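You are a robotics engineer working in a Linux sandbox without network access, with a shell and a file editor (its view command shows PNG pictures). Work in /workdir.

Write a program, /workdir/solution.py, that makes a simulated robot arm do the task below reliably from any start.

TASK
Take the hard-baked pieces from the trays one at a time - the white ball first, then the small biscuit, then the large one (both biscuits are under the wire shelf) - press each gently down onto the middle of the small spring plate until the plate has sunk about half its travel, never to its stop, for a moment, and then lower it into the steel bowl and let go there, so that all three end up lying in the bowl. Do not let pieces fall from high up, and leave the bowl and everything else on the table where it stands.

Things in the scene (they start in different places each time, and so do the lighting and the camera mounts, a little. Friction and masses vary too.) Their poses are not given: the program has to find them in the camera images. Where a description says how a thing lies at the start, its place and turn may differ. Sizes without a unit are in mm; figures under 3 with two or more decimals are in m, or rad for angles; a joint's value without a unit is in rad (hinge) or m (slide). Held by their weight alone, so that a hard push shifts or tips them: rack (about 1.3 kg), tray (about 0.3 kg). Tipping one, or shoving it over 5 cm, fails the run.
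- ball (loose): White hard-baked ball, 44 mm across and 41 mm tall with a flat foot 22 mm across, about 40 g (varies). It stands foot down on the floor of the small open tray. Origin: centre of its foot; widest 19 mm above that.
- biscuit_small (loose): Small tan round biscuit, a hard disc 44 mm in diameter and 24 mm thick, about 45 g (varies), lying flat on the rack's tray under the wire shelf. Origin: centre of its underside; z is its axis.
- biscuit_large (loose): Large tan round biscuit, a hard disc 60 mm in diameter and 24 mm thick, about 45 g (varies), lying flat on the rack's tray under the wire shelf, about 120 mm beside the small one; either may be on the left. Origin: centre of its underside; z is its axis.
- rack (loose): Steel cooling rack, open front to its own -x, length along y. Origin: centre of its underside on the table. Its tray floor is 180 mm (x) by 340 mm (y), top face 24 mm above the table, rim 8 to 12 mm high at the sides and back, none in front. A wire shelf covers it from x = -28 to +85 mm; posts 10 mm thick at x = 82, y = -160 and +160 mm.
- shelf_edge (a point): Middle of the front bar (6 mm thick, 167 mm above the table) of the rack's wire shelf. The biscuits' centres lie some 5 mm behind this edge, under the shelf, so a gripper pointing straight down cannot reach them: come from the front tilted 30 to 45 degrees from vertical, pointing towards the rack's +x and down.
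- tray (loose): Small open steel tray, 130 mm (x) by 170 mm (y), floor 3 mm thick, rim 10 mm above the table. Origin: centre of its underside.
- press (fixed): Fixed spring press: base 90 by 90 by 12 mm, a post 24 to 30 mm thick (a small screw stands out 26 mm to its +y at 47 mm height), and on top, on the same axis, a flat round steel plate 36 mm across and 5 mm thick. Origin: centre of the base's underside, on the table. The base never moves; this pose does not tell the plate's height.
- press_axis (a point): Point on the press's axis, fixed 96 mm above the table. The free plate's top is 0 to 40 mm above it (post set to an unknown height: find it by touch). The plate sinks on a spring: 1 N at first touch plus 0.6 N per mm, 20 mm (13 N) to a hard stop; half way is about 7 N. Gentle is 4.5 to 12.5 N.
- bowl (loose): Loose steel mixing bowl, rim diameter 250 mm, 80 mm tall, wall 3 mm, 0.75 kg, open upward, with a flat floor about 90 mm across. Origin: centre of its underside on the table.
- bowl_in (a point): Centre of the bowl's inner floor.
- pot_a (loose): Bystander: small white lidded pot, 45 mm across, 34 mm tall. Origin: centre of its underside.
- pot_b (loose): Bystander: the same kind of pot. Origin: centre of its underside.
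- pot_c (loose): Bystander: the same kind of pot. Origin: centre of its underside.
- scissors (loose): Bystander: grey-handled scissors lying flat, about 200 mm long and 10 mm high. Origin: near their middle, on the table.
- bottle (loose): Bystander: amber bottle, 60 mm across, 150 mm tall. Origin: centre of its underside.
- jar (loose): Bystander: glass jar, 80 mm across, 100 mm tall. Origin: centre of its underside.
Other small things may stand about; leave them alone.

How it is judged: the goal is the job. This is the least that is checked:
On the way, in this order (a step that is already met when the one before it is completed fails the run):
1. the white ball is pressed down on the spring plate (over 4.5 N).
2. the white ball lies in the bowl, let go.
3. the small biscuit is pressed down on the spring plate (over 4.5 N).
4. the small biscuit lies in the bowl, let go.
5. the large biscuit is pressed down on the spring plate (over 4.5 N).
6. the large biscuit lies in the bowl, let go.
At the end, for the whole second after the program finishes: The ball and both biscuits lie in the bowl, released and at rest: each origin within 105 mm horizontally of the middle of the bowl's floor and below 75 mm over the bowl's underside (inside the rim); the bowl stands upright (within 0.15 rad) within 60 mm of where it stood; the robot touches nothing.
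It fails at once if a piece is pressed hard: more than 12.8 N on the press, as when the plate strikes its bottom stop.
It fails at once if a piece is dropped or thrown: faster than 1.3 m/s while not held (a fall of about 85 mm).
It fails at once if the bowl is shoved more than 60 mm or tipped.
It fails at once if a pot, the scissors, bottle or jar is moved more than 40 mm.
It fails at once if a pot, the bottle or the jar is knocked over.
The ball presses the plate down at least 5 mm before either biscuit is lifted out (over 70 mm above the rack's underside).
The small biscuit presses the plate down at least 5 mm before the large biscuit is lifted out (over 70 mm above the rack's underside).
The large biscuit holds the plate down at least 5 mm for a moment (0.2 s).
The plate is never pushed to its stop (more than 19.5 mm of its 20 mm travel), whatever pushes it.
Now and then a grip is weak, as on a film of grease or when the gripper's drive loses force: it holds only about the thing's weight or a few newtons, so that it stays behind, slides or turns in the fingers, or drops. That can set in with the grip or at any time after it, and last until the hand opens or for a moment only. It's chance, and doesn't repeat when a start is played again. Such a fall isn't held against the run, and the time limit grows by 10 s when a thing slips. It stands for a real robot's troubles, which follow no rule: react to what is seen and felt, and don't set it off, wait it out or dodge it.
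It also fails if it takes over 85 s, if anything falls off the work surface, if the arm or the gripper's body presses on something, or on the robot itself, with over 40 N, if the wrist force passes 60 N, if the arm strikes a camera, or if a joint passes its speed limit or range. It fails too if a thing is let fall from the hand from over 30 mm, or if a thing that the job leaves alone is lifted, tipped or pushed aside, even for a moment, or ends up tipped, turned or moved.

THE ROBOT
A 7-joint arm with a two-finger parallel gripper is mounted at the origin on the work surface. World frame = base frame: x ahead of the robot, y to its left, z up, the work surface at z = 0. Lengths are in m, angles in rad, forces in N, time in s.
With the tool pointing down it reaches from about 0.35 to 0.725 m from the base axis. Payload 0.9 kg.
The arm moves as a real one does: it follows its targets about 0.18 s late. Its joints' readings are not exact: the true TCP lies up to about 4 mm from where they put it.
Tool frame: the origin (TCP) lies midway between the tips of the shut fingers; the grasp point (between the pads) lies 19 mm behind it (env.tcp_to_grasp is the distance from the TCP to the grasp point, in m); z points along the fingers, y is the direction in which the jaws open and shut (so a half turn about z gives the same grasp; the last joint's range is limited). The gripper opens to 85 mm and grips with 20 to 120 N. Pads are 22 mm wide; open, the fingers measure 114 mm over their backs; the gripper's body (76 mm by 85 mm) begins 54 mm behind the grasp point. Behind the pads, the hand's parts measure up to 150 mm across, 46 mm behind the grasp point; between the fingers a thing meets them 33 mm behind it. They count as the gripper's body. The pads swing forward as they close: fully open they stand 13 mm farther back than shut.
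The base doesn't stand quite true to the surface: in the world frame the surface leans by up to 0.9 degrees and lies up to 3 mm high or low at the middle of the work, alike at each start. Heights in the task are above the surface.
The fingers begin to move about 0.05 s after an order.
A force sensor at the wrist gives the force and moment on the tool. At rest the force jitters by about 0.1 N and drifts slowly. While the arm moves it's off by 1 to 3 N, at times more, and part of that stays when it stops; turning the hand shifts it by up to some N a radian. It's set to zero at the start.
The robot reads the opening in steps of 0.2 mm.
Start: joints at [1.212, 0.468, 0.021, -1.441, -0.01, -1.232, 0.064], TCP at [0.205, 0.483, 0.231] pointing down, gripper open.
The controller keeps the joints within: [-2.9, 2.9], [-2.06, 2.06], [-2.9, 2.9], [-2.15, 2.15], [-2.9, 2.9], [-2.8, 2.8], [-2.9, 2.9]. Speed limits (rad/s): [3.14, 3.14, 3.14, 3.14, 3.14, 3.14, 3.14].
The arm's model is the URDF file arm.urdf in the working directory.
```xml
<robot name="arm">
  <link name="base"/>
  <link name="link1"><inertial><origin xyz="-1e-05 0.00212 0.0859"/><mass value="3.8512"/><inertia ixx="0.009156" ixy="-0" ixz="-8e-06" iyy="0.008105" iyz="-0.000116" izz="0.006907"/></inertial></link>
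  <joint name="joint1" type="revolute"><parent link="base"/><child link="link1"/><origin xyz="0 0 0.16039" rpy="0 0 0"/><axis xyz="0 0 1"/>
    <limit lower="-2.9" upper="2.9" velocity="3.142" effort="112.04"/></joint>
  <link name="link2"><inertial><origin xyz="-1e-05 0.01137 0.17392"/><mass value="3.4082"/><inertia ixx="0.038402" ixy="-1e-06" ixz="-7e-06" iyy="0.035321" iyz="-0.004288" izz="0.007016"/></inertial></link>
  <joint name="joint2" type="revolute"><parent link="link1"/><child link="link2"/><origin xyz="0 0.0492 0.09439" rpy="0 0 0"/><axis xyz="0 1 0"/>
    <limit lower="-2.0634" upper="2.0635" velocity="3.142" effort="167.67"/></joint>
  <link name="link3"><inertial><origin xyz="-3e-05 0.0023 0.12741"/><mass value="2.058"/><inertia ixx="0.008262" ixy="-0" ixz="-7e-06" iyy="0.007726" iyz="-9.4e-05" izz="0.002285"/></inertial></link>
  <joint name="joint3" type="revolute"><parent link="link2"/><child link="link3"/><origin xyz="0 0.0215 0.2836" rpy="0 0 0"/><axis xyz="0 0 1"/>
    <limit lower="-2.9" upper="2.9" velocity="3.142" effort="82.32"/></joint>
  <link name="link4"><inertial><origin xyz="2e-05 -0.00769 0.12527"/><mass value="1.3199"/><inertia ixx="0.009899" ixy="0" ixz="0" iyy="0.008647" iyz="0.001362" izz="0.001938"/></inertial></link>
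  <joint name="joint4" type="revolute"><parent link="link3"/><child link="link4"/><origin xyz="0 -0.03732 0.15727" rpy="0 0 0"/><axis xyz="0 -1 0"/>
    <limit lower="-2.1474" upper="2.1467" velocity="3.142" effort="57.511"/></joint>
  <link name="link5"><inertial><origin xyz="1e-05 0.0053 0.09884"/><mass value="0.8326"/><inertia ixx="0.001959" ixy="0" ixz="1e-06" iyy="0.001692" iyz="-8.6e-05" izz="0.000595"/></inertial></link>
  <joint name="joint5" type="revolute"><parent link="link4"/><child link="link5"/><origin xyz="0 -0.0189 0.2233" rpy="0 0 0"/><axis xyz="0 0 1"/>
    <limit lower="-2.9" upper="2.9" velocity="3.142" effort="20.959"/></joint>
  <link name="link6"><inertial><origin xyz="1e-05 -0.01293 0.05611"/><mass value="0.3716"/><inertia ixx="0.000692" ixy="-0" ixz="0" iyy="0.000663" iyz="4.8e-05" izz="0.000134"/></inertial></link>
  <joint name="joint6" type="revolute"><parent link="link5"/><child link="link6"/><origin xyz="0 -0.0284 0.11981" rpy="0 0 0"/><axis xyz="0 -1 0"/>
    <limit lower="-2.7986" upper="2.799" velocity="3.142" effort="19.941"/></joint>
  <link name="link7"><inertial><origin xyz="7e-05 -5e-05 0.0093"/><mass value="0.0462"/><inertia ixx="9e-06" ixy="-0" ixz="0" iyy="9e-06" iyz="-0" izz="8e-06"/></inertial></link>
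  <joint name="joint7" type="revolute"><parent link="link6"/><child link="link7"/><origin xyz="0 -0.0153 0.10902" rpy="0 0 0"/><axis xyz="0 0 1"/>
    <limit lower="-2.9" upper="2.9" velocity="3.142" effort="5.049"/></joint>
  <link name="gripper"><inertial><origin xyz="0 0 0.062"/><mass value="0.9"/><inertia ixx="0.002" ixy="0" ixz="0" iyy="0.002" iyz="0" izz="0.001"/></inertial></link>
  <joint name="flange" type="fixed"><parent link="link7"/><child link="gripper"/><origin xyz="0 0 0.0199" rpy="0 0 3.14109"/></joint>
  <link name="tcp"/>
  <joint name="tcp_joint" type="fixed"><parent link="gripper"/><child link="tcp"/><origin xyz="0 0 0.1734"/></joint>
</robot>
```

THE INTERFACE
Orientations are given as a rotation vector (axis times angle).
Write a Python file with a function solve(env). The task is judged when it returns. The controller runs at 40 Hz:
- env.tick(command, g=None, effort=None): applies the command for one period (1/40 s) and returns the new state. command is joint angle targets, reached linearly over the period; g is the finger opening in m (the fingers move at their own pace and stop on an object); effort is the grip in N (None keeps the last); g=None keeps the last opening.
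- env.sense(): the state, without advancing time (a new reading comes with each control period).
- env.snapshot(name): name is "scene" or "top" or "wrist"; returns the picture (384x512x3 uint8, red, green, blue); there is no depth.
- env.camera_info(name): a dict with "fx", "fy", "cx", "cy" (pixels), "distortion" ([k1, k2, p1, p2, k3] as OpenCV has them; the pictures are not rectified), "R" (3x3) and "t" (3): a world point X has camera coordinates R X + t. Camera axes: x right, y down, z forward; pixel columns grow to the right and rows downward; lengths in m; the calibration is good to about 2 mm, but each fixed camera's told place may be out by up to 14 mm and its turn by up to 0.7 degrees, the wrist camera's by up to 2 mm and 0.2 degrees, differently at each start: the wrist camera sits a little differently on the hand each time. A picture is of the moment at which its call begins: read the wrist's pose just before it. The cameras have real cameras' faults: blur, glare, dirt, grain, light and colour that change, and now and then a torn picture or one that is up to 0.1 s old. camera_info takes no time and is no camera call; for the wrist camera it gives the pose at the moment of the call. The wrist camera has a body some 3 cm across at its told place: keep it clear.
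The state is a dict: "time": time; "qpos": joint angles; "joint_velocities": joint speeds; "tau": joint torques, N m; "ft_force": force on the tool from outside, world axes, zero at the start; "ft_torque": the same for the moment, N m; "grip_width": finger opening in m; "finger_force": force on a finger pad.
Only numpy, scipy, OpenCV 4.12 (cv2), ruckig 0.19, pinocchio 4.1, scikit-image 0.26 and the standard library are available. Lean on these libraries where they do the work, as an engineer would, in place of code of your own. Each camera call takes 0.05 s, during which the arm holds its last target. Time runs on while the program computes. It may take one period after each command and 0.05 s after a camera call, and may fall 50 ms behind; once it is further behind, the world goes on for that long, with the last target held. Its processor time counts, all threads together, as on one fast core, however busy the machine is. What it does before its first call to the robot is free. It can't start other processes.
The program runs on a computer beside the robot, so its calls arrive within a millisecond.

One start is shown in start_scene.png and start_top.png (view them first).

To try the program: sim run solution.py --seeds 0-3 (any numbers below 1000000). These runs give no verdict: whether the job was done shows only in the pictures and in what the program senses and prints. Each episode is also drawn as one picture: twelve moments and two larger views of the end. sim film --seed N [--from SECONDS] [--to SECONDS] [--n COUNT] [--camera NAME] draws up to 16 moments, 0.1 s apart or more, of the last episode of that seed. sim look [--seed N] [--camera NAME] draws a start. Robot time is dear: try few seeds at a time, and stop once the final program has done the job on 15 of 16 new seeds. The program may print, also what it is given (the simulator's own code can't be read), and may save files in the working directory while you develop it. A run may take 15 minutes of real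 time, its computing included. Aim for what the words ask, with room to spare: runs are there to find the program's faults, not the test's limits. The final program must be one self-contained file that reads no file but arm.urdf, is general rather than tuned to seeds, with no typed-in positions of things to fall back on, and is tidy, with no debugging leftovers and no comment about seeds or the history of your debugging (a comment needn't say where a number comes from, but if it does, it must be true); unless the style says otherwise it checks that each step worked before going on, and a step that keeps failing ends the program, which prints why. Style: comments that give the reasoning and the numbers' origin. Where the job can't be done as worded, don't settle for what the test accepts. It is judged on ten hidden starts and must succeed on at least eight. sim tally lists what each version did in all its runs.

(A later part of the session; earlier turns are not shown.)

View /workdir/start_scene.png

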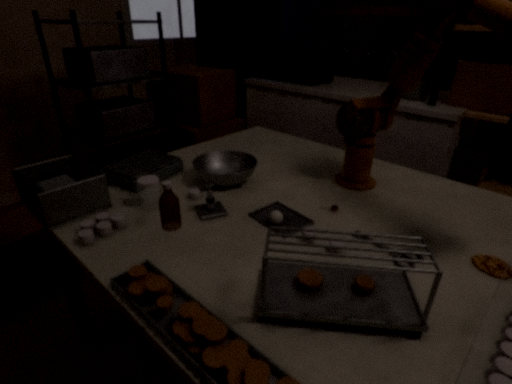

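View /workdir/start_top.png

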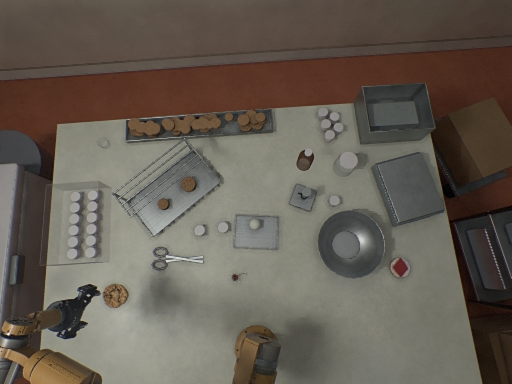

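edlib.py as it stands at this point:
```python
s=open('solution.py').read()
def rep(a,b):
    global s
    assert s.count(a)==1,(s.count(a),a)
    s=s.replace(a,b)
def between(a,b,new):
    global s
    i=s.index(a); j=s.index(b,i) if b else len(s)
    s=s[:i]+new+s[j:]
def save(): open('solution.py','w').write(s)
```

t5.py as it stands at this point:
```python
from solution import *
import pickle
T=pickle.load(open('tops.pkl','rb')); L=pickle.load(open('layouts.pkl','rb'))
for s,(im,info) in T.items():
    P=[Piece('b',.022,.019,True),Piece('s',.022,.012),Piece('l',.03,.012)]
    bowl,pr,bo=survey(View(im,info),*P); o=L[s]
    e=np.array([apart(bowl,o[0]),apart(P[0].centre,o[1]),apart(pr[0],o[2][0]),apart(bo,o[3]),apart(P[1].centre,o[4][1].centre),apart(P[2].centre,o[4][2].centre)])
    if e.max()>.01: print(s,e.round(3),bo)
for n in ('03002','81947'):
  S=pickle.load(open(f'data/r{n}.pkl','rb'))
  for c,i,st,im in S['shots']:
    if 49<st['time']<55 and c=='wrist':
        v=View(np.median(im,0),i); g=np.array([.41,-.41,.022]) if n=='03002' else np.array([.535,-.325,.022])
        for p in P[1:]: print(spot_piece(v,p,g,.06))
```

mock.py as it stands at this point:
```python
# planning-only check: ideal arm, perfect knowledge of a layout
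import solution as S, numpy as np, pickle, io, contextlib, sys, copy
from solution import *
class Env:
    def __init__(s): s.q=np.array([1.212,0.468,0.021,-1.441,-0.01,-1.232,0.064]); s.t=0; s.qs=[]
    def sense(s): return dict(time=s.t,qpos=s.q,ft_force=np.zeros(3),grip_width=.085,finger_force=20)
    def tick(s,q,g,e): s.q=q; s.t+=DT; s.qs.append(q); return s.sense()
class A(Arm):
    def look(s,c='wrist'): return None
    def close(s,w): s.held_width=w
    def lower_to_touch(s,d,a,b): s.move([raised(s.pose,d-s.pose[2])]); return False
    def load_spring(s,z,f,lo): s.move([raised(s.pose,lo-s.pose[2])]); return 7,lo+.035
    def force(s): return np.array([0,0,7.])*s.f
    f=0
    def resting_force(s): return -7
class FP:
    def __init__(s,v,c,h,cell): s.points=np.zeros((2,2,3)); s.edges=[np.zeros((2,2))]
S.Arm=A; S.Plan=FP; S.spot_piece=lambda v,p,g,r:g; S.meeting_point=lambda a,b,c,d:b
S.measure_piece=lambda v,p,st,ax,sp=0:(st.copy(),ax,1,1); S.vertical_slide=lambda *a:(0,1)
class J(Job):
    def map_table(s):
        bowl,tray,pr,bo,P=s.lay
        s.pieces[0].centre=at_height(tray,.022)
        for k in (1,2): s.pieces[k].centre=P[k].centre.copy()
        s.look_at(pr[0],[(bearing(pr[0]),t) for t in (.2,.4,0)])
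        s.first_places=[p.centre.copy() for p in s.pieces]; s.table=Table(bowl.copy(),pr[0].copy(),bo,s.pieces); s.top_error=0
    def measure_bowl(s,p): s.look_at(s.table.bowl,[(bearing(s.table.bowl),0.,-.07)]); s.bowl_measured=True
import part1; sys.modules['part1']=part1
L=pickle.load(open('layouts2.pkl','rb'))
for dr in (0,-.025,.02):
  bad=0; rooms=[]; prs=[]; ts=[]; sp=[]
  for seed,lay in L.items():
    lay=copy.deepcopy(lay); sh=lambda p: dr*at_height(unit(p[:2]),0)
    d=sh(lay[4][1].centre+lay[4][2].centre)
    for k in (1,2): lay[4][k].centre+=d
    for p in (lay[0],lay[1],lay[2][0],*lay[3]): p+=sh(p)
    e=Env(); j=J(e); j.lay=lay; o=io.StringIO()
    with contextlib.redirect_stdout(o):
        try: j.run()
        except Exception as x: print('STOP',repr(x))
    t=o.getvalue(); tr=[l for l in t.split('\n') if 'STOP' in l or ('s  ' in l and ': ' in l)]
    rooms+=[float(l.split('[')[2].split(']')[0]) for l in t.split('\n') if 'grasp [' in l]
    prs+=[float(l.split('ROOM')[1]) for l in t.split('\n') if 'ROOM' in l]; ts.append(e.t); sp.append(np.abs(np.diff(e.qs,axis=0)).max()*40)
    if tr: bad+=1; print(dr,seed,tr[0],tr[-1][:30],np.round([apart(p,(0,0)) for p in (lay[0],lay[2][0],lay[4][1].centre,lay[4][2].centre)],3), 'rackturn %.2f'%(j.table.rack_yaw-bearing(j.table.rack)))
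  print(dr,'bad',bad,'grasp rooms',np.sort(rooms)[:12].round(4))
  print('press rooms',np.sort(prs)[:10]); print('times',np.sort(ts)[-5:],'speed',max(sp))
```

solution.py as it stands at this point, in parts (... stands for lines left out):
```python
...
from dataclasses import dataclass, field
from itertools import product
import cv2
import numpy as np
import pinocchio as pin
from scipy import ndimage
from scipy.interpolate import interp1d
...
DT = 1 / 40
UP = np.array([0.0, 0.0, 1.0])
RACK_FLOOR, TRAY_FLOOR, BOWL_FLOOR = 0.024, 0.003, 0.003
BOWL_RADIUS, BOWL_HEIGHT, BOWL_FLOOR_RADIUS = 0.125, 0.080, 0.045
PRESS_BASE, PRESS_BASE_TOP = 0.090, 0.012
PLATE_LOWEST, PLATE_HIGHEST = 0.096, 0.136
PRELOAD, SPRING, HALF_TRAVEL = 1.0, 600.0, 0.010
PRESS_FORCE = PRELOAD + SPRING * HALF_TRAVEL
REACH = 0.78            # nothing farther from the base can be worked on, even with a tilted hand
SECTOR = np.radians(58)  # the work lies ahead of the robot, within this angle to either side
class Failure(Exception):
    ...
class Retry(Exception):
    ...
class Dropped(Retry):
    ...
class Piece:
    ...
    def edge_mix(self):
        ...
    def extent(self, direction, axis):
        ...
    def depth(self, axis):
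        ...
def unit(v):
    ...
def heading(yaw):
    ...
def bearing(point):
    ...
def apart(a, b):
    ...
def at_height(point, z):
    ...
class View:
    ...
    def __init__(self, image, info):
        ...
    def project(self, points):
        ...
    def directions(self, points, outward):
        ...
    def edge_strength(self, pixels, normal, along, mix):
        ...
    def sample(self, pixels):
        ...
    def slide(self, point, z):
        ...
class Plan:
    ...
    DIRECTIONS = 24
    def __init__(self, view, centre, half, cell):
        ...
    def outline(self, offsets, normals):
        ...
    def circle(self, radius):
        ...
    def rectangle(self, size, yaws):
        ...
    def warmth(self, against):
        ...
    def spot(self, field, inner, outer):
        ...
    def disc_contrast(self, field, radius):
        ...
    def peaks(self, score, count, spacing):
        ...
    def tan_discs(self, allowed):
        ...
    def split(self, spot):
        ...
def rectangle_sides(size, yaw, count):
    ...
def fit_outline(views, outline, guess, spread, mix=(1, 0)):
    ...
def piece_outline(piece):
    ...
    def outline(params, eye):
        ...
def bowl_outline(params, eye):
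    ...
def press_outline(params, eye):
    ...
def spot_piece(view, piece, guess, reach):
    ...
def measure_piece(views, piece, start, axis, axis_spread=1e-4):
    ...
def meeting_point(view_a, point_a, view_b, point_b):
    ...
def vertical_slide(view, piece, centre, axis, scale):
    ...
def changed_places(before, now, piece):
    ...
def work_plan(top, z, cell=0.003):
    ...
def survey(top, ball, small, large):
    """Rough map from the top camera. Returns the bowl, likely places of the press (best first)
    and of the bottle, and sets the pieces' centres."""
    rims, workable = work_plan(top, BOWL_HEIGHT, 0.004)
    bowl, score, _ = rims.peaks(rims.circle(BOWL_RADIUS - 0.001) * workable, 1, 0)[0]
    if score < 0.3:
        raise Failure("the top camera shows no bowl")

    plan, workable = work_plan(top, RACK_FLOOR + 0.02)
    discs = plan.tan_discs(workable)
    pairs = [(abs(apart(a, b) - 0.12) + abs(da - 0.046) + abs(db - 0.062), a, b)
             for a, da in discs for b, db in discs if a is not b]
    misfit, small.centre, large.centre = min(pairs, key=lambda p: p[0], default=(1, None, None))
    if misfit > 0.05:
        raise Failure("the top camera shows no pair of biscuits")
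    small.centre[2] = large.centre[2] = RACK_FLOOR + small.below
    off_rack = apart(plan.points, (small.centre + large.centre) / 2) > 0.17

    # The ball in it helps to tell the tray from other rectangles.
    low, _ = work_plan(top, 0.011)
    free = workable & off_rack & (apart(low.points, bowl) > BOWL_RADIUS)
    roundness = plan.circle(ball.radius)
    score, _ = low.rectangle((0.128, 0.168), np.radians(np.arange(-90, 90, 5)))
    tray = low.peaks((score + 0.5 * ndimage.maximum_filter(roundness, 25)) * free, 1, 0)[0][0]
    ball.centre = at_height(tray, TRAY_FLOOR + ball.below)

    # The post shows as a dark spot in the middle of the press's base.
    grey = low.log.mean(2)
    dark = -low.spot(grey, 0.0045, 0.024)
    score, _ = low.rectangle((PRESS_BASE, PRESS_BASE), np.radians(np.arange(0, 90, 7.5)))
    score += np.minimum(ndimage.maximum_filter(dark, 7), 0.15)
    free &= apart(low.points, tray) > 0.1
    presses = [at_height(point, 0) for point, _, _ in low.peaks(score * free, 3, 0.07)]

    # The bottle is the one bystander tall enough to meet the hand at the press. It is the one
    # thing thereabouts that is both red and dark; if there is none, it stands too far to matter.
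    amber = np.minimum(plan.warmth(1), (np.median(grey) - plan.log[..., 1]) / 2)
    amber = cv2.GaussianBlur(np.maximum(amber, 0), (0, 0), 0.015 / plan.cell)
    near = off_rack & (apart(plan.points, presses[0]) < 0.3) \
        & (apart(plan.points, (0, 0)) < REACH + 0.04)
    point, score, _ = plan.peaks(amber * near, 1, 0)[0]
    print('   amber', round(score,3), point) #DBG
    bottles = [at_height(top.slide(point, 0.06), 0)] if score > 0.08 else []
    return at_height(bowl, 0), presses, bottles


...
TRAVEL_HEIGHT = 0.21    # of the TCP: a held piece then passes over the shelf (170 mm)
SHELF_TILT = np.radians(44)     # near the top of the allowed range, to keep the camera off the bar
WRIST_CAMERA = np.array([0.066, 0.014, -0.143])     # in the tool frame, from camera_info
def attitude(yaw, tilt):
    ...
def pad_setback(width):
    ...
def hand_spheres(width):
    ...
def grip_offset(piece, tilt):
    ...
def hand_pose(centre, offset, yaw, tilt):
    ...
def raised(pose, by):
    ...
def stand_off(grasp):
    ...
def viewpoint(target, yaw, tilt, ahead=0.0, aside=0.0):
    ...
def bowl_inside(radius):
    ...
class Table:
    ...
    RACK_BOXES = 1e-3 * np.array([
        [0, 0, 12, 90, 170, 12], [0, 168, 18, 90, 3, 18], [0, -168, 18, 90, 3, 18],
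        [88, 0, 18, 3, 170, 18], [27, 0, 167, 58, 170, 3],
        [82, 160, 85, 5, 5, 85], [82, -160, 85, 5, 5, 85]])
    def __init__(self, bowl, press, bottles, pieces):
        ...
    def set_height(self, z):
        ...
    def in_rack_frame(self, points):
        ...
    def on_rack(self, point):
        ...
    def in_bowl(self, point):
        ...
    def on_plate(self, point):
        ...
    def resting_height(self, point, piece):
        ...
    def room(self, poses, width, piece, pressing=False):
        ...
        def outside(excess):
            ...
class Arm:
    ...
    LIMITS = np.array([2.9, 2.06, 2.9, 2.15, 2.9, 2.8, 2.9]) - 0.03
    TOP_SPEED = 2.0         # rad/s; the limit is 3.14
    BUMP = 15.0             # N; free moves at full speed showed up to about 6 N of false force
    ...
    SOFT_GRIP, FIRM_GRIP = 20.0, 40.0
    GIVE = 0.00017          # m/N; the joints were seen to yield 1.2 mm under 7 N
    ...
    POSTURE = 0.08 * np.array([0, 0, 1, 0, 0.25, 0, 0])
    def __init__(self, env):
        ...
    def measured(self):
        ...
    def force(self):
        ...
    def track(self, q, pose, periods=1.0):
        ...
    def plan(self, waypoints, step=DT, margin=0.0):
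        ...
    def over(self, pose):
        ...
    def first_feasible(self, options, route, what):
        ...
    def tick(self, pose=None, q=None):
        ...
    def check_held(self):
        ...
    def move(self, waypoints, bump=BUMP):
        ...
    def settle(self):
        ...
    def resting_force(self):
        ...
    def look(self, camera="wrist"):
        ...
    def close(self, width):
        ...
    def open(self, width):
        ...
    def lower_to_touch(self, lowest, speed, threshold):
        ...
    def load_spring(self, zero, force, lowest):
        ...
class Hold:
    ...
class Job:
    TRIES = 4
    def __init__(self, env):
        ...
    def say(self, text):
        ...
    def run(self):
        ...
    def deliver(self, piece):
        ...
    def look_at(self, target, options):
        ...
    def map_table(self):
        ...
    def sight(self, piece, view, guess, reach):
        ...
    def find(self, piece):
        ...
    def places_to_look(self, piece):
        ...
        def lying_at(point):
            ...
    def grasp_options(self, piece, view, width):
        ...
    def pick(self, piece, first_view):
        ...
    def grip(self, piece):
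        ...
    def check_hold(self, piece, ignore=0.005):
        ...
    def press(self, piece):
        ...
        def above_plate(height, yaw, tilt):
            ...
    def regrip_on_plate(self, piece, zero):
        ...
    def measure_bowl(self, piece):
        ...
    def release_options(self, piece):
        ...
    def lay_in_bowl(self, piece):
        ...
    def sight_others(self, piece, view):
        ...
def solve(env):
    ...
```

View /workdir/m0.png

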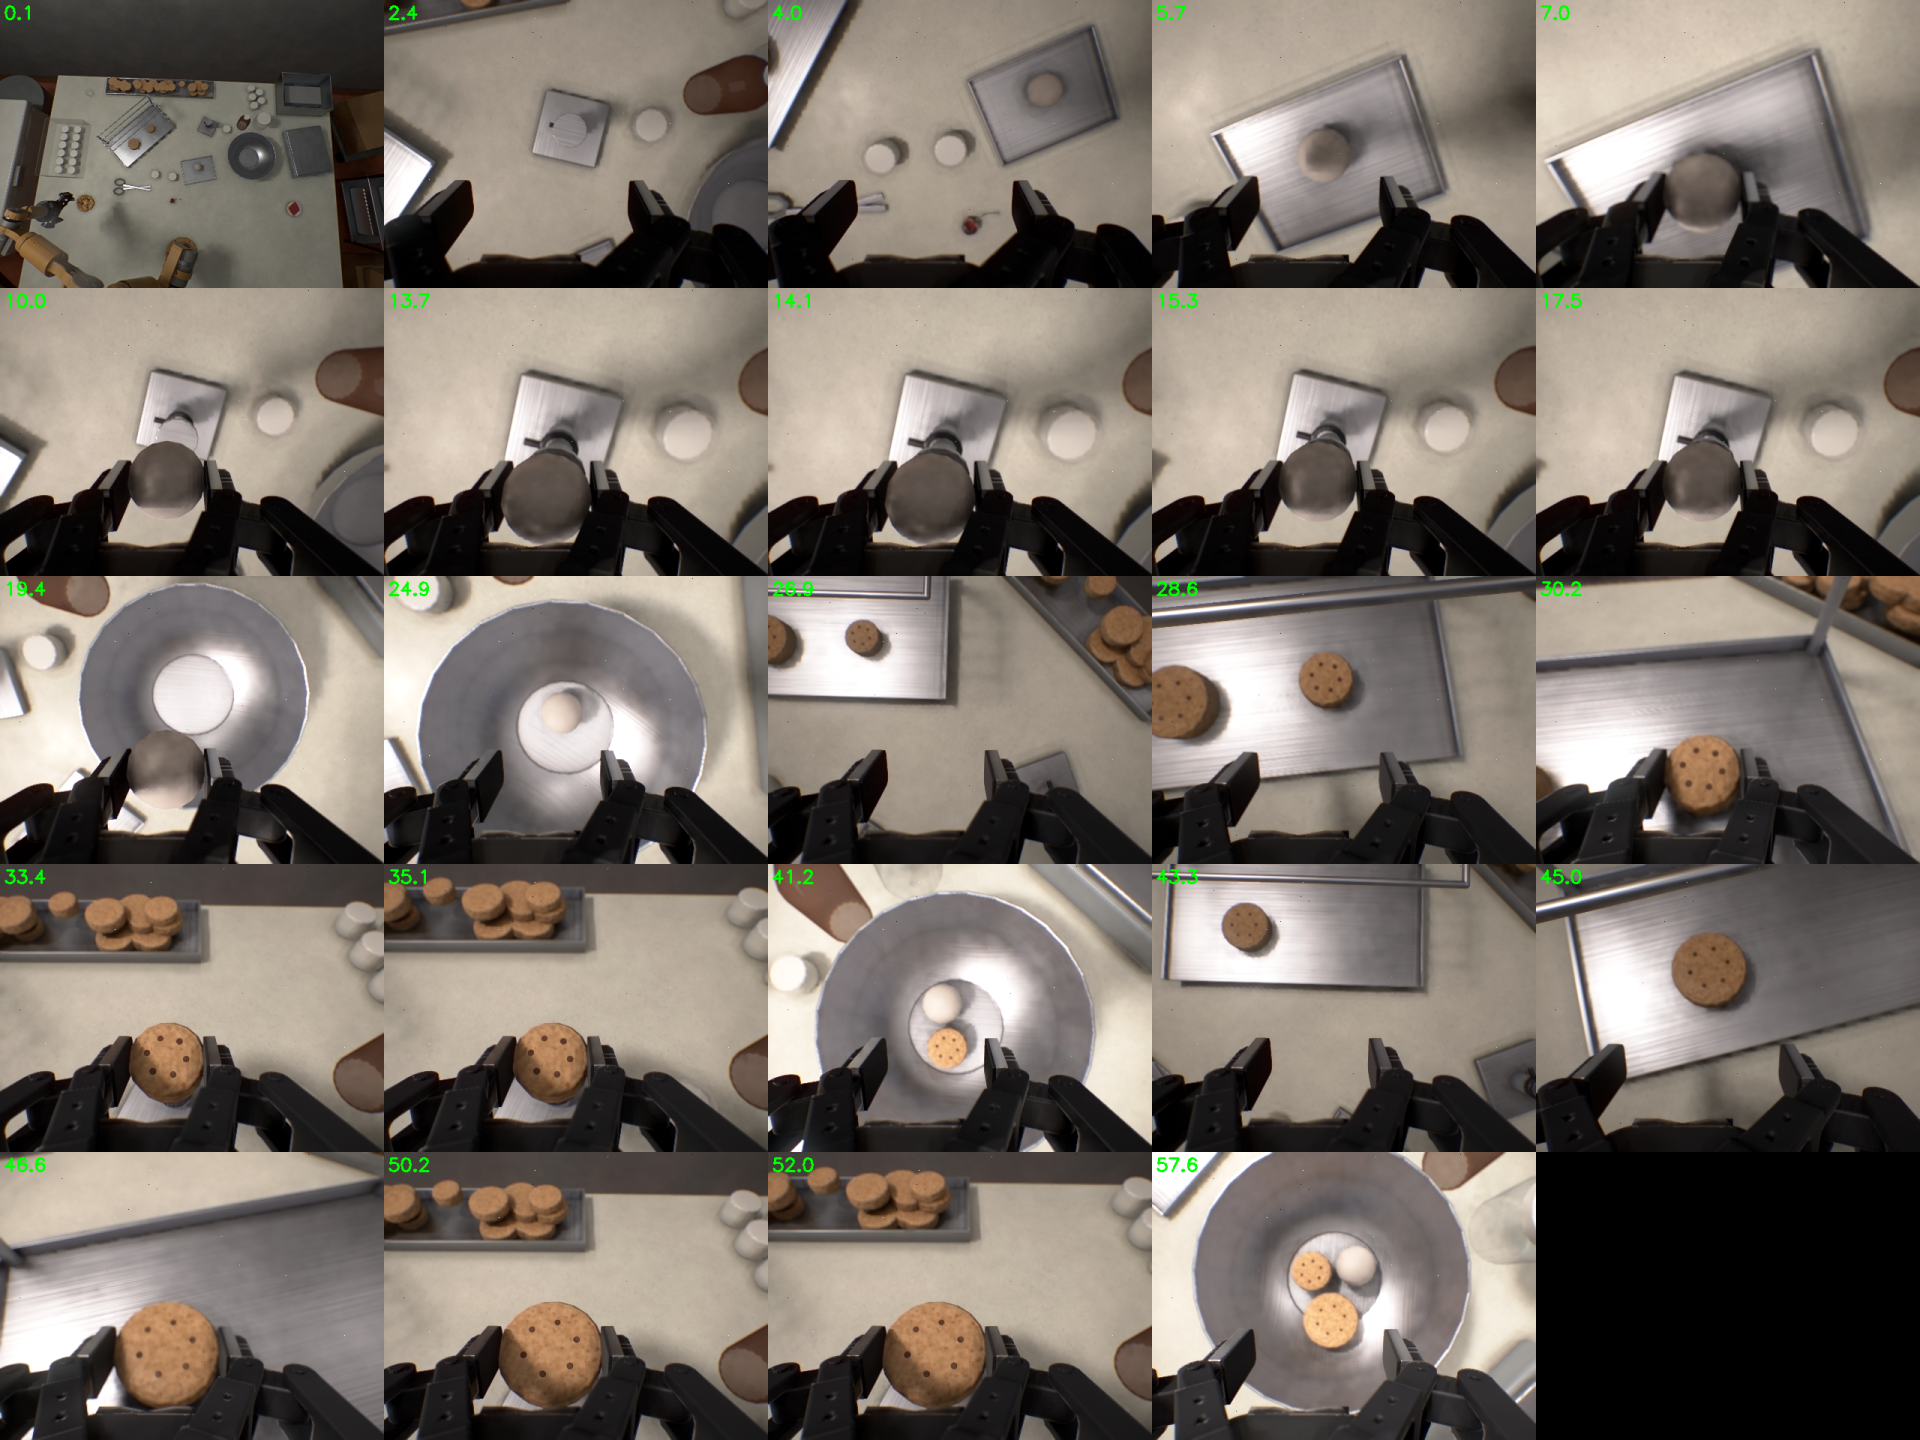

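```bash
cd /workdir; python - <<'E'
from edlib import *
rep('''    near = off_rack & (apart(plan.points, presses[0]) < 0.3) \\
        & (apart(plan.points, (0, 0)) < REACH + 0.04)
''','''    near = workable & off_rack & (apart(plan.points, presses[0]) < 0.3)
''')
rep("if score > 0.08 else []","if score > 0.05 else []")
save()
E
python - <<'E'
import sys; sys.path.insert(0,'/workdir')
import os; os.chdir('/workdir')
from solution import *
import pickle,io,contextlib
T=pickle.load(open('tops.pkl','rb')); L=pickle.load(open('layouts.pkl','rb')); sc=[]
for s,(im,info) in T.items():
    P=[Piece('b',.022,.019,True),Piece('s',.022,.012),Piece('l',.03,.012)]; o=io.StringIO()
    with contextlib.redirect_stdout(o): bowl,pr,bo=survey(View(im,info),*P)
    if not bo or apart(bo[0],L[s][3])>.015: print(s,o.getvalue().strip(),L[s][3],pr[0])
    L[s]=(*L[s][:3],np.array(bo).reshape(-1,3),L[s][4])
pickle.dump(L,open('layouts2.pkl','wb'))
E
sed -i "s/def look(s,c='wrist'): return None/def look(s,c='wrist'): return type('V',(),dict(eye=s.pose[:3]+attitude(*s.pose[3:])@WRIST_CAMERA))/" mock.py; python mock.py | tail -20; cat solution.py | head -c 29000
```

```bash
cd /workdir; tail -c +26001 solution.py | head -c 29000; wc solution.py
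```

```text
26 amber 0.006 [0.527 0.015 0.044] [ 0.80225699 -0.00632769  0.        ] [ 0.653 -0.138  0.   ]
34 amber 0.024 [ 0.482 -0.021  0.044] [ 0.77552108 -0.20774762  0.        ] [ 0.689 -0.168  0.   ]
39 amber 0.038 [ 0.647 -0.246  0.044] [ 0.648183   -0.24055201  0.        ] [ 0.638 -0.06   0.   ]
52 amber 0.1 [ 0.752 -0.207  0.044] [ 0.7759622  -0.20777339  0.        ] [ 0.641 -0.183  0.   ]
66 amber 0.027 [ 0.665 -0.258  0.044] [ 0.80186923 -0.03894932  0.        ] [0.563 0.024 0.   ]
0 bad 0 grasp rooms [0.0035 0.0071 0.0079 0.0129 0.0143 0.0143 0.0143 0.0143 0.0143 0.0143
 0.0143 0.0143]
press rooms [0.0339 0.0341 0.0343 0.0345 0.0357 0.036  0.0407 0.0407 0.0434 0.0436]
times [35.3   35.325 35.325 35.75  36.125] speed 2.0000000000000018
-0.025 19  33.9 s  large biscuit: no way to lower it into the bowl within the arm's range and clear of other things STOP Failure('the large biscui [0.393 0.595 0.64  0.659] rackturn -0.15
-0.025 bad 1 grasp rooms [0.0033 0.0046 0.0071 0.0107 0.0129 0.0143 0.0143 0.0143 0.0143 0.0143
 0.0143 0.0143]
press rooms [0.0342 0.0342 0.0348 0.035  0.0364 0.0374 0.0381 0.0383 0.04   0.0418]
times [36.4   36.425 36.475 36.55  36.7  ] speed 2.000000000000006
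0.02 bad 0 grasp rooms [0.0035 0.0107 0.0143 0.0143 0.0143 0.0143 0.0143 0.0143 0.0143 0.0143
 0.0143 0.0143]
press rooms [0.0341 0.0347 0.035  0.0357 0.0359 0.0387 0.0412 0.0438 0.0447 0.0461]
times [35.4   35.4   35.45  35.5   35.925] speed 2.0000000000000018
"""Press the ball, the small biscuit and the large biscuit on the spring plate, one after the
other, and lay each in the bowl.

The top camera gives a rough map (its told pose can be out by 3 cm at the table); the wrist
camera measures each thing again from close by; the heights of the plate and of the bowl's floor
are found by touch. Steel looks lighter or darker than the table as the light falls, so steel
things and the ball are found by their outlines, and only the biscuits and the bottle by colour.

Units are m, rad, N and s. Sizes of things and of the hand are those of the task description
unless a comment says otherwise. A hand pose is (x, y, z, yaw, tilt): the TCP's place, the
heading towards which the fingers lean, and their angle from straight down. The jaws always
close horizontally, and the wrist camera is on the side of the heading.
"""
from dataclasses import dataclass, field
from itertools import product

import cv2
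import numpy as np
import pinocchio as pin
from scipy import ndimage
from scipy.interpolate import interp1d

cv2.setNumThreads(1)    # the processor time of all threads counts as robot time

DT = 1 / 40
UP = np.array([0.0, 0.0, 1.0])

RACK_FLOOR, TRAY_FLOOR, BOWL_FLOOR = 0.024, 0.003, 0.003
BOWL_RADIUS, BOWL_HEIGHT, BOWL_FLOOR_RADIUS = 0.125, 0.080, 0.045
PRESS_BASE, PRESS_BASE_TOP = 0.090, 0.012
PLATE_LOWEST, PLATE_HIGHEST = 0.096, 0.136
PRELOAD, SPRING, HALF_TRAVEL = 1.0, 600.0, 0.010
PRESS_FORCE = PRELOAD + SPRING * HALF_TRAVEL
REACH = 0.78            # nothing farther from the base can be worked on, even with a tilted hand
SECTOR = np.radians(58)  # the work lies ahead of the robot, within this angle to either side


class Failure(Exception):
    """The job cannot go on."""


class Retry(Exception):
    """A step went wrong in a way that another try can mend."""


class Dropped(Retry):
    """The piece is no longer in the hand."""


@dataclass(eq=False)
class Piece:
    name: str
    radius: float
    below: float                # from the centre (the ball's widest circle) down to the underside
    is_ball: bool = False
    centre: np.ndarray = None   # where it was last seen or held
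    axis: np.ndarray = field(default_factory=UP.copy)
    pressed: bool = False
    fell: bool = False          # it has been dropped, and may lie anywhere and anyhow

    @property
    def edge_mix(self):
        """See View.edge_strength. Colour alone outlines a biscuit; the ball is only cream."""
        return (0.7, 1) if self.is_ball else (0, 1)

    def extent(self, direction, axis):
        """Offsets from the centre to the points farthest along each of the unit directions."""
        if self.is_ball:
            return self.radius * direction
        along = (direction @ axis)[..., None]
        return self.radius * unit(direction - along * axis) + self.below * np.sign(along) * axis

    def depth(self, axis):
        """From the centre down to the lowest point."""
        return self.below if self.is_ball else -self.extent(-UP, axis)[2]


def unit(v):
    return v / (np.linalg.norm(v, axis=-1, keepdims=True) + 1e-12)


def heading(yaw):
    return np.stack([np.cos(yaw), np.sin(yaw), np.zeros_like(yaw)], -1)


def bearing(point):
    return np.arctan2(point[1], point[0])


def apart(a, b):
    """Horizontal distance."""
    a, b = np.asarray(a), np.asarray(b)
    return np.hypot(a[..., 0] - b[..., 0], a[..., 1] - b[..., 1])


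def at_height(point, z):
    return np.array([point[0], point[1], z])


# ------------------------------------------------------------------------------------ pictures

class View:
    """A picture and the camera that took it."""

    def __init__(self, image, info):
        self.info = info
        self.R, self.t = np.asarray(info["R"], float), np.asarray(info["t"], float)
        self.eye = -self.R.T @ self.t
        # In the logarithm, contrasts do not depend on the exposure; the offset keeps the grain
        # in dark parts from counting as contrast.
        self.log = np.log(image.astype(np.float32) + 12)

    def project(self, points):
        c = np.asarray(points) @ self.R.T + self.t
        depth = np.maximum(c[..., 2], 1e-3)
        x, y = c[..., 0] / depth, c[..., 1] / depth
        k1, k2, p1, p2, k3 = self.info["distortion"]
        r2 = np.minimum(x * x + y * y, 1.3)     # the polynomial is no good outside the picture
        gain = 1 + r2 * (k1 + r2 * (k2 + r2 * k3))
        u = x * gain + 2 * p1 * x * y + p2 * (r2 + 2 * x * x)
        v = y * gain + 2 * p2 * x * y + p1 * (r2 + 2 * y * y)
        return np.stack([u * self.info["fx"] + self.info["cx"],
                         v * self.info["fy"] + self.info["cy"]], -1)

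    def directions(self, points, outward):
        """For points on an outline: their pixels, and unit steps out of and along the outline."""
        pixels = self.project(points)
        tangent = unit(np.cross(outward, points - self.eye))
        along = unit(self.project(points + 1e-3 * tangent) - pixels)
        normal = np.stack([along[..., 1], -along[..., 0]], -1)
        sign = np.sum(normal * (self.project(points + 1e-3 * outward) - pixels), -1, keepdims=True)
        return pixels, normal * np.sign(sign), along

    def edge_strength(self, pixels, normal, along, mix):
        """Contrast per pixel across an outline. `mix` weighs two kinds of edge: any contrast at
        all, and a change from warm inside to cool outside, which shadows and glints do not have."""
        slope = np.mean([self.sample(pixels + normal + k * along)
                         - self.sample(pixels - normal + k * along) for k in (-1.5, 0, 1.5)], 0) / 2
        return mix[0] * np.sqrt(np.mean(slope ** 2, -1)) \
            + mix[1] * np.maximum(slope[..., 2] - slope[..., 0], 0)

    def sample(self, pixels):
        return cv2.remap(self.log, pixels.astype(np.float32), None, cv2.INTER_LINEAR,
                         borderMode=cv2.BORDER_REPLICATE)

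    def slide(self, point, z):
        """The point at height z that this camera sees in the same direction as `point`."""
        return self.eye + (point - self.eye) * (z - self.eye[2]) / (point[2] - self.eye[2])


class Plan:
    """A picture redrawn on a level grid through `centre`. Outlines at that height have their
    true shape and size in it, so they can be searched for without searching over scale."""

    DIRECTIONS = 24

    def __init__(self, view, centre, half, cell):
        self.cell = cell
        nx, ny = np.round(np.broadcast_to(half, 2) / cell).astype(int)
        x, y = np.meshgrid(np.arange(-nx, nx + 1) * cell, np.arange(-ny, ny + 1) * cell)
        self.points = np.stack([x, y, np.zeros_like(x)], -1) + centre
        self.log = view.sample(view.project(self.points))
        smooth = cv2.GaussianBlur(self.log, (0, 0), 0.8)
        gx = cv2.Sobel(smooth, cv2.CV_32F, 1, 0, scale=1 / 8)
        gy = cv2.Sobel(smooth, cv2.CV_32F, 0, 1, scale=1 / 8)
        mean = np.full((1, 3), 1 / 3, np.float32)
        xx, xy, yy = (cv2.transform(g, mean) for g in (gx * gx, gx * gy, gy * gy))
        grain = np.float32(2.0 * np.sqrt(np.median(xx + yy)) + 0.003)
        # For each direction, how clear an edge faces it (0 to 1). The measure saturates, so that
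        # a faint whole outline beats a bright piece of one.
        self.edges = []
        for angle in np.arange(self.DIRECTIONS) * np.pi / self.DIRECTIONS:
            c, s = np.float32(np.cos(angle)), np.float32(np.sin(angle))
            across = np.abs(c * c * xx + 2 * c * s * xy + s * s * yy)
            along = np.abs(xx + yy - across)
            edge = np.maximum(np.sqrt(across) - 1.5 * np.sqrt(along), 0)
            self.edges.append(edge / (edge + grain))

    def outline(self, offsets, normals):
        """For each cell, the mean edge clarity at the offsets from it."""
        pad = int(np.abs(offsets).max() / self.cell) + 2
        h, w = self.log.shape[:2]
        total = np.zeros((h + 2 * pad, w + 2 * pad), np.float32)
        for (i, j, _), normal in zip(np.round(offsets / self.cell).astype(int), normals):
            k = round(normal * self.DIRECTIONS / np.pi) % self.DIRECTIONS
            total[pad - j:pad - j + h, pad - i:pad - i + w] += self.edges[k]
        return total[pad:-pad, pad:-pad] / len(offsets)

    def circle(self, radius):
        angles = np.arange(48) * np.pi / 24
        return self.outline(radius * heading(angles), angles)

    def rectangle(self, size, yaws):
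        """Best score and yaw for each cell. The sides' scores are multiplied: all must be there."""
        scores = np.ones((len(yaws), *self.log.shape[:2]), np.float32)
        for score, yaw in zip(scores, yaws):
            for offsets, normal in rectangle_sides(size, yaw, 8):
                score *= self.outline(offsets, [normal] * len(offsets)) + 0.1
        return scores.max(0) ** 0.25 - 0.1, yaws[scores.argmax(0)]

    def warmth(self, against):
        """Red over another colour channel, relative to the grey table or steel around."""
        ratio = cv2.GaussianBlur(self.log[..., 0] - self.log[..., against], (0, 0), 1)
        return ratio - np.median(ratio)

    def spot(self, field, inner, outer):
        """How much a field is higher close by than in the wider surroundings."""
        return cv2.GaussianBlur(field, (0, 0), inner / self.cell) \
            - cv2.GaussianBlur(field, (0, 0), outer / self.cell)

    def disc_contrast(self, field, radius):
        """A field's mean within the radius, less its mean in a narrow ring outside."""
        steps = np.arange(-round(1.4 * radius / self.cell), round(1.4 * radius / self.cell) + 1)
        distance = np.hypot(*np.meshgrid(steps, steps)) * self.cell / radius
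        disc, ring = distance < 0.95, (distance > 1.05) & (distance < 1.35)
        return cv2.filter2D(field, -1, disc / disc.sum() - ring / ring.sum())

    def peaks(self, score, count, spacing):
        """The best cells, at least `spacing` apart, as (point, score, index)."""
        score, found = score.copy(), []
        for _ in range(count):
            index = np.unravel_index(np.argmax(score), score.shape)
            found.append((self.points[index].copy(), float(score[index]), index))
            score[apart(self.points, self.points[index]) < spacing] = -np.inf
        return found

    def tan_discs(self, allowed):
        """Biscuit-coloured spots as (centre, diameter). In sample pictures the biscuits' red over
        blue was 0.3 to 0.6 above the background's; each spot is cut at half its own level."""
        tan = self.warmth(2)
        blurred = cv2.GaussianBlur(tan, (0, 0), 0.008 / self.cell)
        summits = (blurred == ndimage.maximum_filter(blurred, int(0.03 / self.cell))) & allowed
        discs = []
        for index in zip(*np.nonzero(summits & (blurred > 0.15))):
            labels, _ = ndimage.label(ndimage.binary_fill_holes(tan > blurred[index] / 2))
            if labels[index]:
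                for points in self.split(labels == labels[index]):
                    diameter = 2 * self.cell * np.sqrt(len(points) / np.pi)
                    if 0.03 < diameter < 0.08:
                        discs.append((points.mean(0), diameter))
        return discs

    def split(self, spot):
        """A spot's points, in two parts if it is two biscuits that touch: that is, if a second
        large circle fits into it beside the largest."""
        inset = ndimage.distance_transform_edt(spot)[spot] * self.cell
        points = self.points[spot]
        beyond_first = apart(points, points[inset.argmax()]) - inset.max()
        rest = inset * (beyond_first > 0.6 * inset)
        if rest.max() < 0.015:
            return [points]
        first = beyond_first < apart(points, points[rest.argmax()]) - rest.max()
        return [points[first], points[~first]]


def rectangle_sides(size, yaw, count):
    """For each side, points along it (short of the corners) and the angle of its normal."""
    for k in range(4):
        normal = yaw + k * np.pi / 2
        along = np.linspace(-0.42, 0.42, count)[:, None] * size[1 - k % 2]
        yield size[k % 2] / 2 * heading(normal) + along * heading(normal + np.pi / 2), normal


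def fit_outline(views, outline, guess, spread, mix=(1, 0)):
    """Fit a model to the edges in the views, to a fraction of a pixel.

    outline(params, eye) gives points on the model's outline and the outward normals there.
    `spread` is how far each parameter may plausibly lie from `guess`. Each round looks for the
    edge within a narrower window of the outline, and makes one robust Gauss-Newton step. Returns
    the parameters and the share of the outline that lies on an edge in the worst view.
    """
    guess, spread = np.asarray(guess, float), np.asarray(spread, float)
    params = guess.copy()
    nudges = np.diag(spread) * 1e-3
    for window in (8, 6, 4, 3, 2, 2):
        steps = np.arange(-window, window + 0.1, 0.5)
        rows, errors, shares = [np.eye(len(guess))], [(guess - params) / spread], []
        for view in views:
            pixels, normal, along = view.directions(*outline(params, view.eye))
            strength = view.edge_strength(pixels + steps[:, None, None] * normal, normal, along, mix)
            best = np.argmax(strength * (1 - 0.3 * (steps[:, None] / window) ** 2), 0)
            offset = steps[best]
            seen = (strength.max(0) > 0.008) & np.all((pixels > 2) & (pixels < [509, 381]), -1)
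            weight = 0.5 * seen / np.sqrt(1 + (2.5 * offset / window) ** 2)
            jacobian = np.stack([np.sum((view.project(outline(params + d, view.eye)[0]) - pixels)
< truncated lines 304-313 >
...uit's axis, and a scale for the size."""
    def outline(params, eye):
        centre, axis = params[:3], unit(params[3:6])
        sight = unit(centre - eye)
        side = unit(np.cross(sight, [1.0, 0.0, 0.0]))
        normals = heading(np.arange(48) * np.pi / 24) @ [side, np.cross(sight, side), sight]
        # Seen from close by, the grazing rays fan out, and the silhouette lies nearer the eye.
        normals = unit(normals - sight * piece.radius / np.linalg.norm(centre - eye))
        return centre + params[6] * piece.extent(normals, axis), normals
    return outline


def bowl_outline(params, eye):
    """The rim's outer edge. Parameters: centre of the underside."""
    normals = heading(np.arange(72) * np.pi / 36)
    rim = params + BOWL_RADIUS * normals + BOWL_HEIGHT * UP
    return rim, normals


def press_outline(params, eye):
    """The top edge of the press's base. Parameters: centre of the underside, and yaw."""
    sides = list(rectangle_sides((PRESS_BASE, PRESS_BASE), params[3], 12))
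    points = np.vstack([offsets for offsets, _ in sides]) + params[:3] + PRESS_BASE_TOP * UP
    return points, np.repeat([heading(normal) for _, normal in sides], 12, 0)


def spot_piece(view, piece, guess, reach):
    """Roughly where the view shows the piece within `reach` of the guess, or None."""
    plan = Plan(view, guess, reach + 0.05, 0.0015)
    near = apart(plan.points, guess) < reach
    if piece.is_ball:
        # Its shadow and the pots are just as round, but only the ball is warmer than what it lies
        # on (in sample pictures by about 0.13 on steel, and less on the table). Biscuits,
        # far warmer still, are blanked out.
        warmth = plan.warmth(2)
        biscuit = ndimage.binary_dilation(ndimage.binary_opening(warmth > 0.28, iterations=4),
                                          iterations=2)
        warm = np.clip(plan.disc_contrast(warmth * ~biscuit, piece.radius), -0.1, 0.1)
        scores = (plan.circle(piece.radius) + 5 * warm) * (near & ~biscuit)
        point, score, _ = plan.peaks(scores, 1, 0)[0]
        print('   ball score', [round(p[1],2) for p in plan.peaks(scores, 3, 0.02)], round(float(warmth[_]),2)) #DBG
        return point if score > 0.5 else None
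    # The silhouette is some 3 mm wider than the biscuit, whose top is nearer than its centre.
    discs = [(abs(diameter - 2 * piece.radius - 0.003), k, centre)
             for k, (centre, diameter) in enumerate(plan.tan_discs(near))]
    print('   discs', [float(round(d[0],4)) for d in discs]) #DBG
    return min(discs)[2] if discs and min(discs)[0] < 0.009 else None


def measure_piece(views, piece, start, axis, axis_spread=1e-4):
    """Centre, axis, scale and share of the outline found. The size is left free, because the
    outlines look some percent small; with two views the height comes from their parallax, with
    one it is kept."""
    height_spread = 0.02 if len(views) > 1 else 1e-5
    fit, share = fit_outline(views, piece_outline(piece), [*start, *axis, 1],
                             [0.01, 0.01, height_spread, axis_spread, axis_spread, 1e-4, 0.1],
                             piece.edge_mix)
    print('   fit', piece.name, len(views), fit[[0,1,2,6]], round(share,2)) #DBG
    return fit[:3], unit(fit[3:6]), fit[6], share


def meeting_point(view_a, point_a, view_b, point_b):
    """Where the lines of sight from two views through their points come closest."""
    a, b = point_a - view_a.eye, point_b - view_b.eye
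    s, t = np.linalg.lstsq(np.stack([a, -b], 1), view_b.eye - view_a.eye, rcond=None)[0]
    return (view_a.eye + s * a + view_b.eye + t * b) / 2


def vertical_slide(view, piece, centre, axis, scale):
    """How far above `centre` the view shows the piece, and how clear its outline is there (0 to
    1). Weight and plate both push a held piece vertically, so only that direction is searched."""
    slides = np.arange(-0.016, 0.0241, 0.001)
    outlines = [piece_outline(piece)(np.r_[centre + s * UP, axis, scale], view.eye) for s in slides]
    points, outward = np.moveaxis(outlines, 1, 0)
    strength = view.edge_strength(*view.directions(points, outward), piece.edge_mix)
    clarity = np.mean(strength / (strength + 0.03), 1)
    best = np.argmax(clarity - 2 * np.abs(slides))      # in doubt, it has not moved
    print('   slide', round(slides[best],4), round(clarity[best],2), round(np.median(clarity),2)) #DBG
    return slides[best], clarity[best]


def changed_places(before, now, piece):
    """Places where the top camera shows something like the piece that was not there before, best
    first. Only detail of a piece's size is compared, so a change of light does not count."""
    (old, workable), (new, _) = work_plan(before, 0.025), work_plan(now, 0.025)
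    if piece.is_ball:
        change = np.linalg.norm(new.spot(new.log - old.log, 0.004, 0.03), axis=-1)
    else:
        change = np.maximum(new.warmth(2) - old.warmth(2), 0)
    change = new.spot(change, 0.012, 0.05)
    return [point for point, _, _ in new.peaks(change * workable, 8, 0.05)]


def work_plan(top, z, cell=0.003):
    """Plan of the table ahead of the robot, and the mask of the part that the arm can work on."""
    plan = Plan(top, np.array([0.53, 0.0, z]), (0.36, 0.64), cell)
    radius = apart(plan.points, (0, 0))
    ahead = plan.points[..., 0] > np.cos(SECTOR) * radius
    return plan, ahead & (radius > 0.3) & (radius < REACH)


def survey(top, ball, small, large):
    """Rough map from the top camera. Returns the bowl, likely places of the press (best first)
    and of the bottle, and sets the pieces' centres."""
    rims, workable = work_plan(top, BOWL_HEIGHT, 0.004)
    bowl, score, _ = rims.peaks(rims.circle(BOWL_RADIUS - 0.001) * workable, 1, 0)[0]
    if score < 0.3:
        raise Failure("the top camera shows no bowl")

    plan, workable = work_plan(top, RACK_FLOOR + 0.02)
    discs = plan.tan_discs(workable)
    pairs = [(abs(apart(a, b) - 0.12) + abs(da - 0.046) + abs(db - 0.062), a, b)
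             for a, da in discs for b, db in discs if a is not b]
    misfit, small.centre, large.centre = min(pairs, key=lambda p: p[0], default=(1, None, None))
    if misfit > 0.05:
        raise Failure("the top camera shows no pair of biscuits")
    small.centre[2] = large.centre[2] = RACK_FLOOR + small.below
    off_rack = apart(plan.points, (small.centre + large.centre) / 2) > 0.17

    # The ball in it helps to tell the tray from other rectangles.
    low, _ = work_plan(top, 0.011)
    free = workable & off_rack & (apart(low.points, bowl) > BOWL_RADIUS)
    roundness = plan.circle(ball.radius)
    score, _ = low.rectangle((0.128, 0.168), np.radians(np.arange(-90, 90, 5)))
    tray = low.peaks((score + 0.5 * ndimage.maximum_filter(roundness, 25)) * free, 1, 0)[0][0]
    ball.centre = at_height(tray, TRAY_FLOOR + ball.below)

    # The post shows as a dark spot in the middle of the press's base.
    grey = low.log.mean(2)
    dark = -low.spot(grey, 0.0045, 0.024)
    score, _ = low.rectangle((PRESS_BASE, PRESS_BASE), np.radians(np.arange(0, 90, 7.5)))
    score += np.minimum(ndimage.maximum_filter(dark, 7), 0.15)
    free &= apart(low.points, tray) > 0.1
    presses = [at_height(point, 0) for point, _, _ in low.peaks(score * free, 3, 0.07)]

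    # The bottle is the one bystander tall enough to meet the hand at the press. It is the one
    # thing thereabouts that is both red and dark; if there is none, it stands too far to matter.
    amber = np.minimum(plan.warmth(1), (np.median(grey) - plan.log[..., 1]) / 2)
    amber = cv2.GaussianBlur(np.maximum(amber, 0), (0, 0), 0.015 / plan.cell)
    near = workable & off_rack & (apart(plan.points, presses[0]) < 0.3)
    point, score, _ = plan.peaks(amber * near, 1, 0)[0]
    print('   amber', round(score,3), point) #DBG
    bottles = [at_height(top.slide(point, 0.06), 0)] if score > 0.05 else []
    return at_height(bowl, 0), presses, bottles


# ------------------------------------------------------------------------- hand and obstacles

TRAVEL_HEIGHT = 0.21    # of the TCP: a held piece then passes over the shelf (170 mm)
SHELF_TILT = np.radians(44)     # near the top of the allowed range, to keep the camera off the bar
WRIST_CAMERA = np.array([0.066, 0.014, -0.143])     # in the tool frame, from camera_info


def attitude(yaw, tilt):
    c, s, ct, st = np.cos(yaw), np.sin(yaw), np.cos(tilt), np.sin(tilt)
    return np.array([[c * ct, s, c * st], [s * ct, -c, s * st], [st, 0, -ct]])


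def pad_setback(width):
    """How far the fingertips stand behind the TCP. The pads swing on an arc, taken as a cubic
    through the told 13 mm at 85 mm."""
    return 0.013 * (width / 0.085) ** 3


def hand_spheres(width):
    """The hand as spheres in the tool frame: rows of x, y, z, radius."""
    tip, spheres = -pad_setback(width), [[*WRIST_CAMERA, 0.021]]
    for x, y in product((-1, 1), (-1, 1)):
        spheres += [[0.004 * x, (width / 2 + 0.007) * y, tip - back, 0.007]
                    for back in (0.006, 0.018, 0.030)]
        spheres.append([0.024 * x, 0.028 * y, -0.087, 0.014])       # the body's front corners
    for y in (-1, 1):
        spheres.append([0, (width / 2 + 0.012) * y, tip - 0.043, 0.014])
        spheres.append([0, (width / 4 + 0.036) * y, -0.068, 0.018])     # knuckles
    spheres += [[0, 0, -back, 0.042] for back in (0.115, 0.145, 0.175)]
    spheres += [[0, 0, -back, 0.050] for back in (0.22, 0.26, 0.30)]    # wrist (size estimated)
    return np.array(spheres)


def grip_offset(piece, tilt):
    """The piece's centre in the tool frame, when it is gripped with this tilt.

    The fingertips' lowest corner (11 mm off their middle) stays 5 mm above a biscuit's underside
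    and 9 mm above the ball's, so that only the piece touches the plate. A tilted hand reaches
    past the centre, so that the piece's widest part lies well within the pads."""
    depth = min(piece.depth(piece.axis) - (0.009 if piece.is_ball else 0.005), 0.014)
    tip = np.array([0.013 * np.sin(tilt), 0, 0.011 * np.sin(tilt) - depth])
    return -attitude(0, tilt).T @ tip - pad_setback(2 * piece.radius) * UP


def hand_pose(centre, offset, yaw, tilt):
    """The pose that brings the point `offset` of the tool frame to `centre`."""
    return np.r_[centre - attitude(yaw, tilt) @ offset, yaw, tilt]


def raised(pose, by):
    return pose + [0, 0, by, 0, 0]


def stand_off(grasp):
    """Where the approach to a grasp starts and its retreat ends. A tilted hand backs out far
    enough to take the large biscuit from under the shelf, and straightens as it does so, which
    keeps the wrist from coming too near the shoulder for the elbow's range."""
    share = grasp[4] / SHELF_TILT
    shift = (0.07 - 0.02 * share) * UP - 0.07 * share * heading(grasp[3])
    return grasp + np.r_[shift, 0, -grasp[4] / 2]


def viewpoint(target, yaw, tilt, ahead=0.0, aside=0.0):
    """Pose at travel height with the target `ahead` of the wrist camera, and the camera `aside`
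    to the left of it."""
    eye = target - ahead * heading(yaw) + aside * heading(yaw + np.pi / 2)
    pose = hand_pose(eye, WRIST_CAMERA, yaw, tilt)
    pose[2] = TRAVEL_HEIGHT
    return pose


def bowl_inside(radius):
    """Height of the bowl's inside at a radius. The wall is taken as a cone from the floor's edge
    to the rim; the real one is rounded and so leaves more room."""
    return np.interp(radius, [BOWL_FLOOR_RADIUS, BOWL_RADIUS - 0.003], [BOWL_FLOOR, BOWL_HEIGHT])


class Table:
    """Where the large things stand (centres of their undersides), and the room they leave."""

    # Centre and half size in the rack's frame: floor, side rims, back rim, shelf, posts.
    RACK_BOXES = 1e-3 * np.array([
        [0, 0, 12, 90, 170, 12], [0, 168, 18, 90, 3, 18], [0, -168, 18, 90, 3, 18],
        [88, 0, 18, 3, 170, 18], [27, 0, 167, 58, 170, 3],
        [82, 160, 85, 5, 5, 85], [82, -160, 85, 5, 5, 85]])

    def __init__(self, bowl, press, bottles, pieces):
        self.bowl, self.press, self.bottles, self.pieces = bowl, press, bottles, pieces
        self.plate = None       # height of the free plate's top, once it has been felt
        # The biscuits lie side by side along the rack, 23 mm in front of its middle, and its
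        # open front faces the robot.
        a, b = pieces[1].centre, pieces[2].centre
        inward = unit(np.cross(a - b, UP))
        inward *= np.sign(inward @ a)
        self.rack, self.rack_yaw = at_height((a + b) / 2 + 0.023 * inward, 0), bearing(inward)

    def set_height(self, z):
        self.bowl[2] = self.press[2] = self.rack[2] = z
        for biscuit in self.pieces[1:]:
            biscuit.centre[2] = z + RACK_FLOOR + biscuit.below

    def in_rack_frame(self, points):
        return (points - self.rack) @ np.array(
            [heading(self.rack_yaw), heading(self.rack_yaw + np.pi / 2), UP]).T

    def on_rack(self, point):
        return bool(np.all(np.abs(self.in_rack_frame(point)[:2]) < [0.09, 0.17]))

    def in_bowl(self, point):
        return apart(point, self.bowl) < 0.1 and point[2] - self.bowl[2] < 0.07

    def on_plate(self, point):
        return apart(point, self.press) < 0.025 and point[2] > PLATE_LOWEST - 0.01

    def resting_height(self, point, piece):
        """Height of the piece's centre if it lay at this place."""
        if self.on_rack(point):
            return self.rack[2] + RACK_FLOOR + piece.below
        if apart(point, self.bowl) < BOWL_RADIUS - piece.radius:
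            return self.bowl[2] + 2 * BOWL_FLOOR + piece.below
        return self.press[2] + piece.below

    def room(self, poses, width, piece, pressing=False):
        """For each pose, the least distance from the hand to anything but the piece, or the
        press if that is being worked on."""
        spheres = hand_spheres(width)
        points = np.array([p[:3] + spheres[:, :3] @ attitude(*p[3:]).T for p in poses])

        def outside(excess):
            return np.linalg.norm(np.maximum(excess, 0), axis=-1) + np.minimum(excess.max(-1), 0)

        local = self.in_rack_frame(points)
        gaps = [outside(np.abs(local - box[:3]) - box[3:]) for box in self.RACK_BOXES]
        # Upright cylinders, as axis, radius and top.
        cylinders = [(p.centre, p.radius, p.centre[2] + p.depth(p.axis))
                     for p in self.pieces if p is not piece]
        cylinders += [(bottle, 0.04, 0.155) for bottle in self.bottles]     # with the map's error
        if not pressing:
            plate = self.plate or self.press[2] + PLATE_HIGHEST
            if self.on_plate(piece.centre):
                plate = piece.centre[2] - piece.below
            cylinders += [(self.press, 0.018, plate), (self.press, 0.027, self.press[2] + 0.053),
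                          (self.press, 0.05, self.press[2] + PRESS_BASE_TOP)]
        gaps += [outside(np.stack([apart(points, centre) - radius, points[..., 2] - top], -1))
                 for centre, radius, top in cylinders]
        # The bowl's wall lies between the cone and a bulg
```

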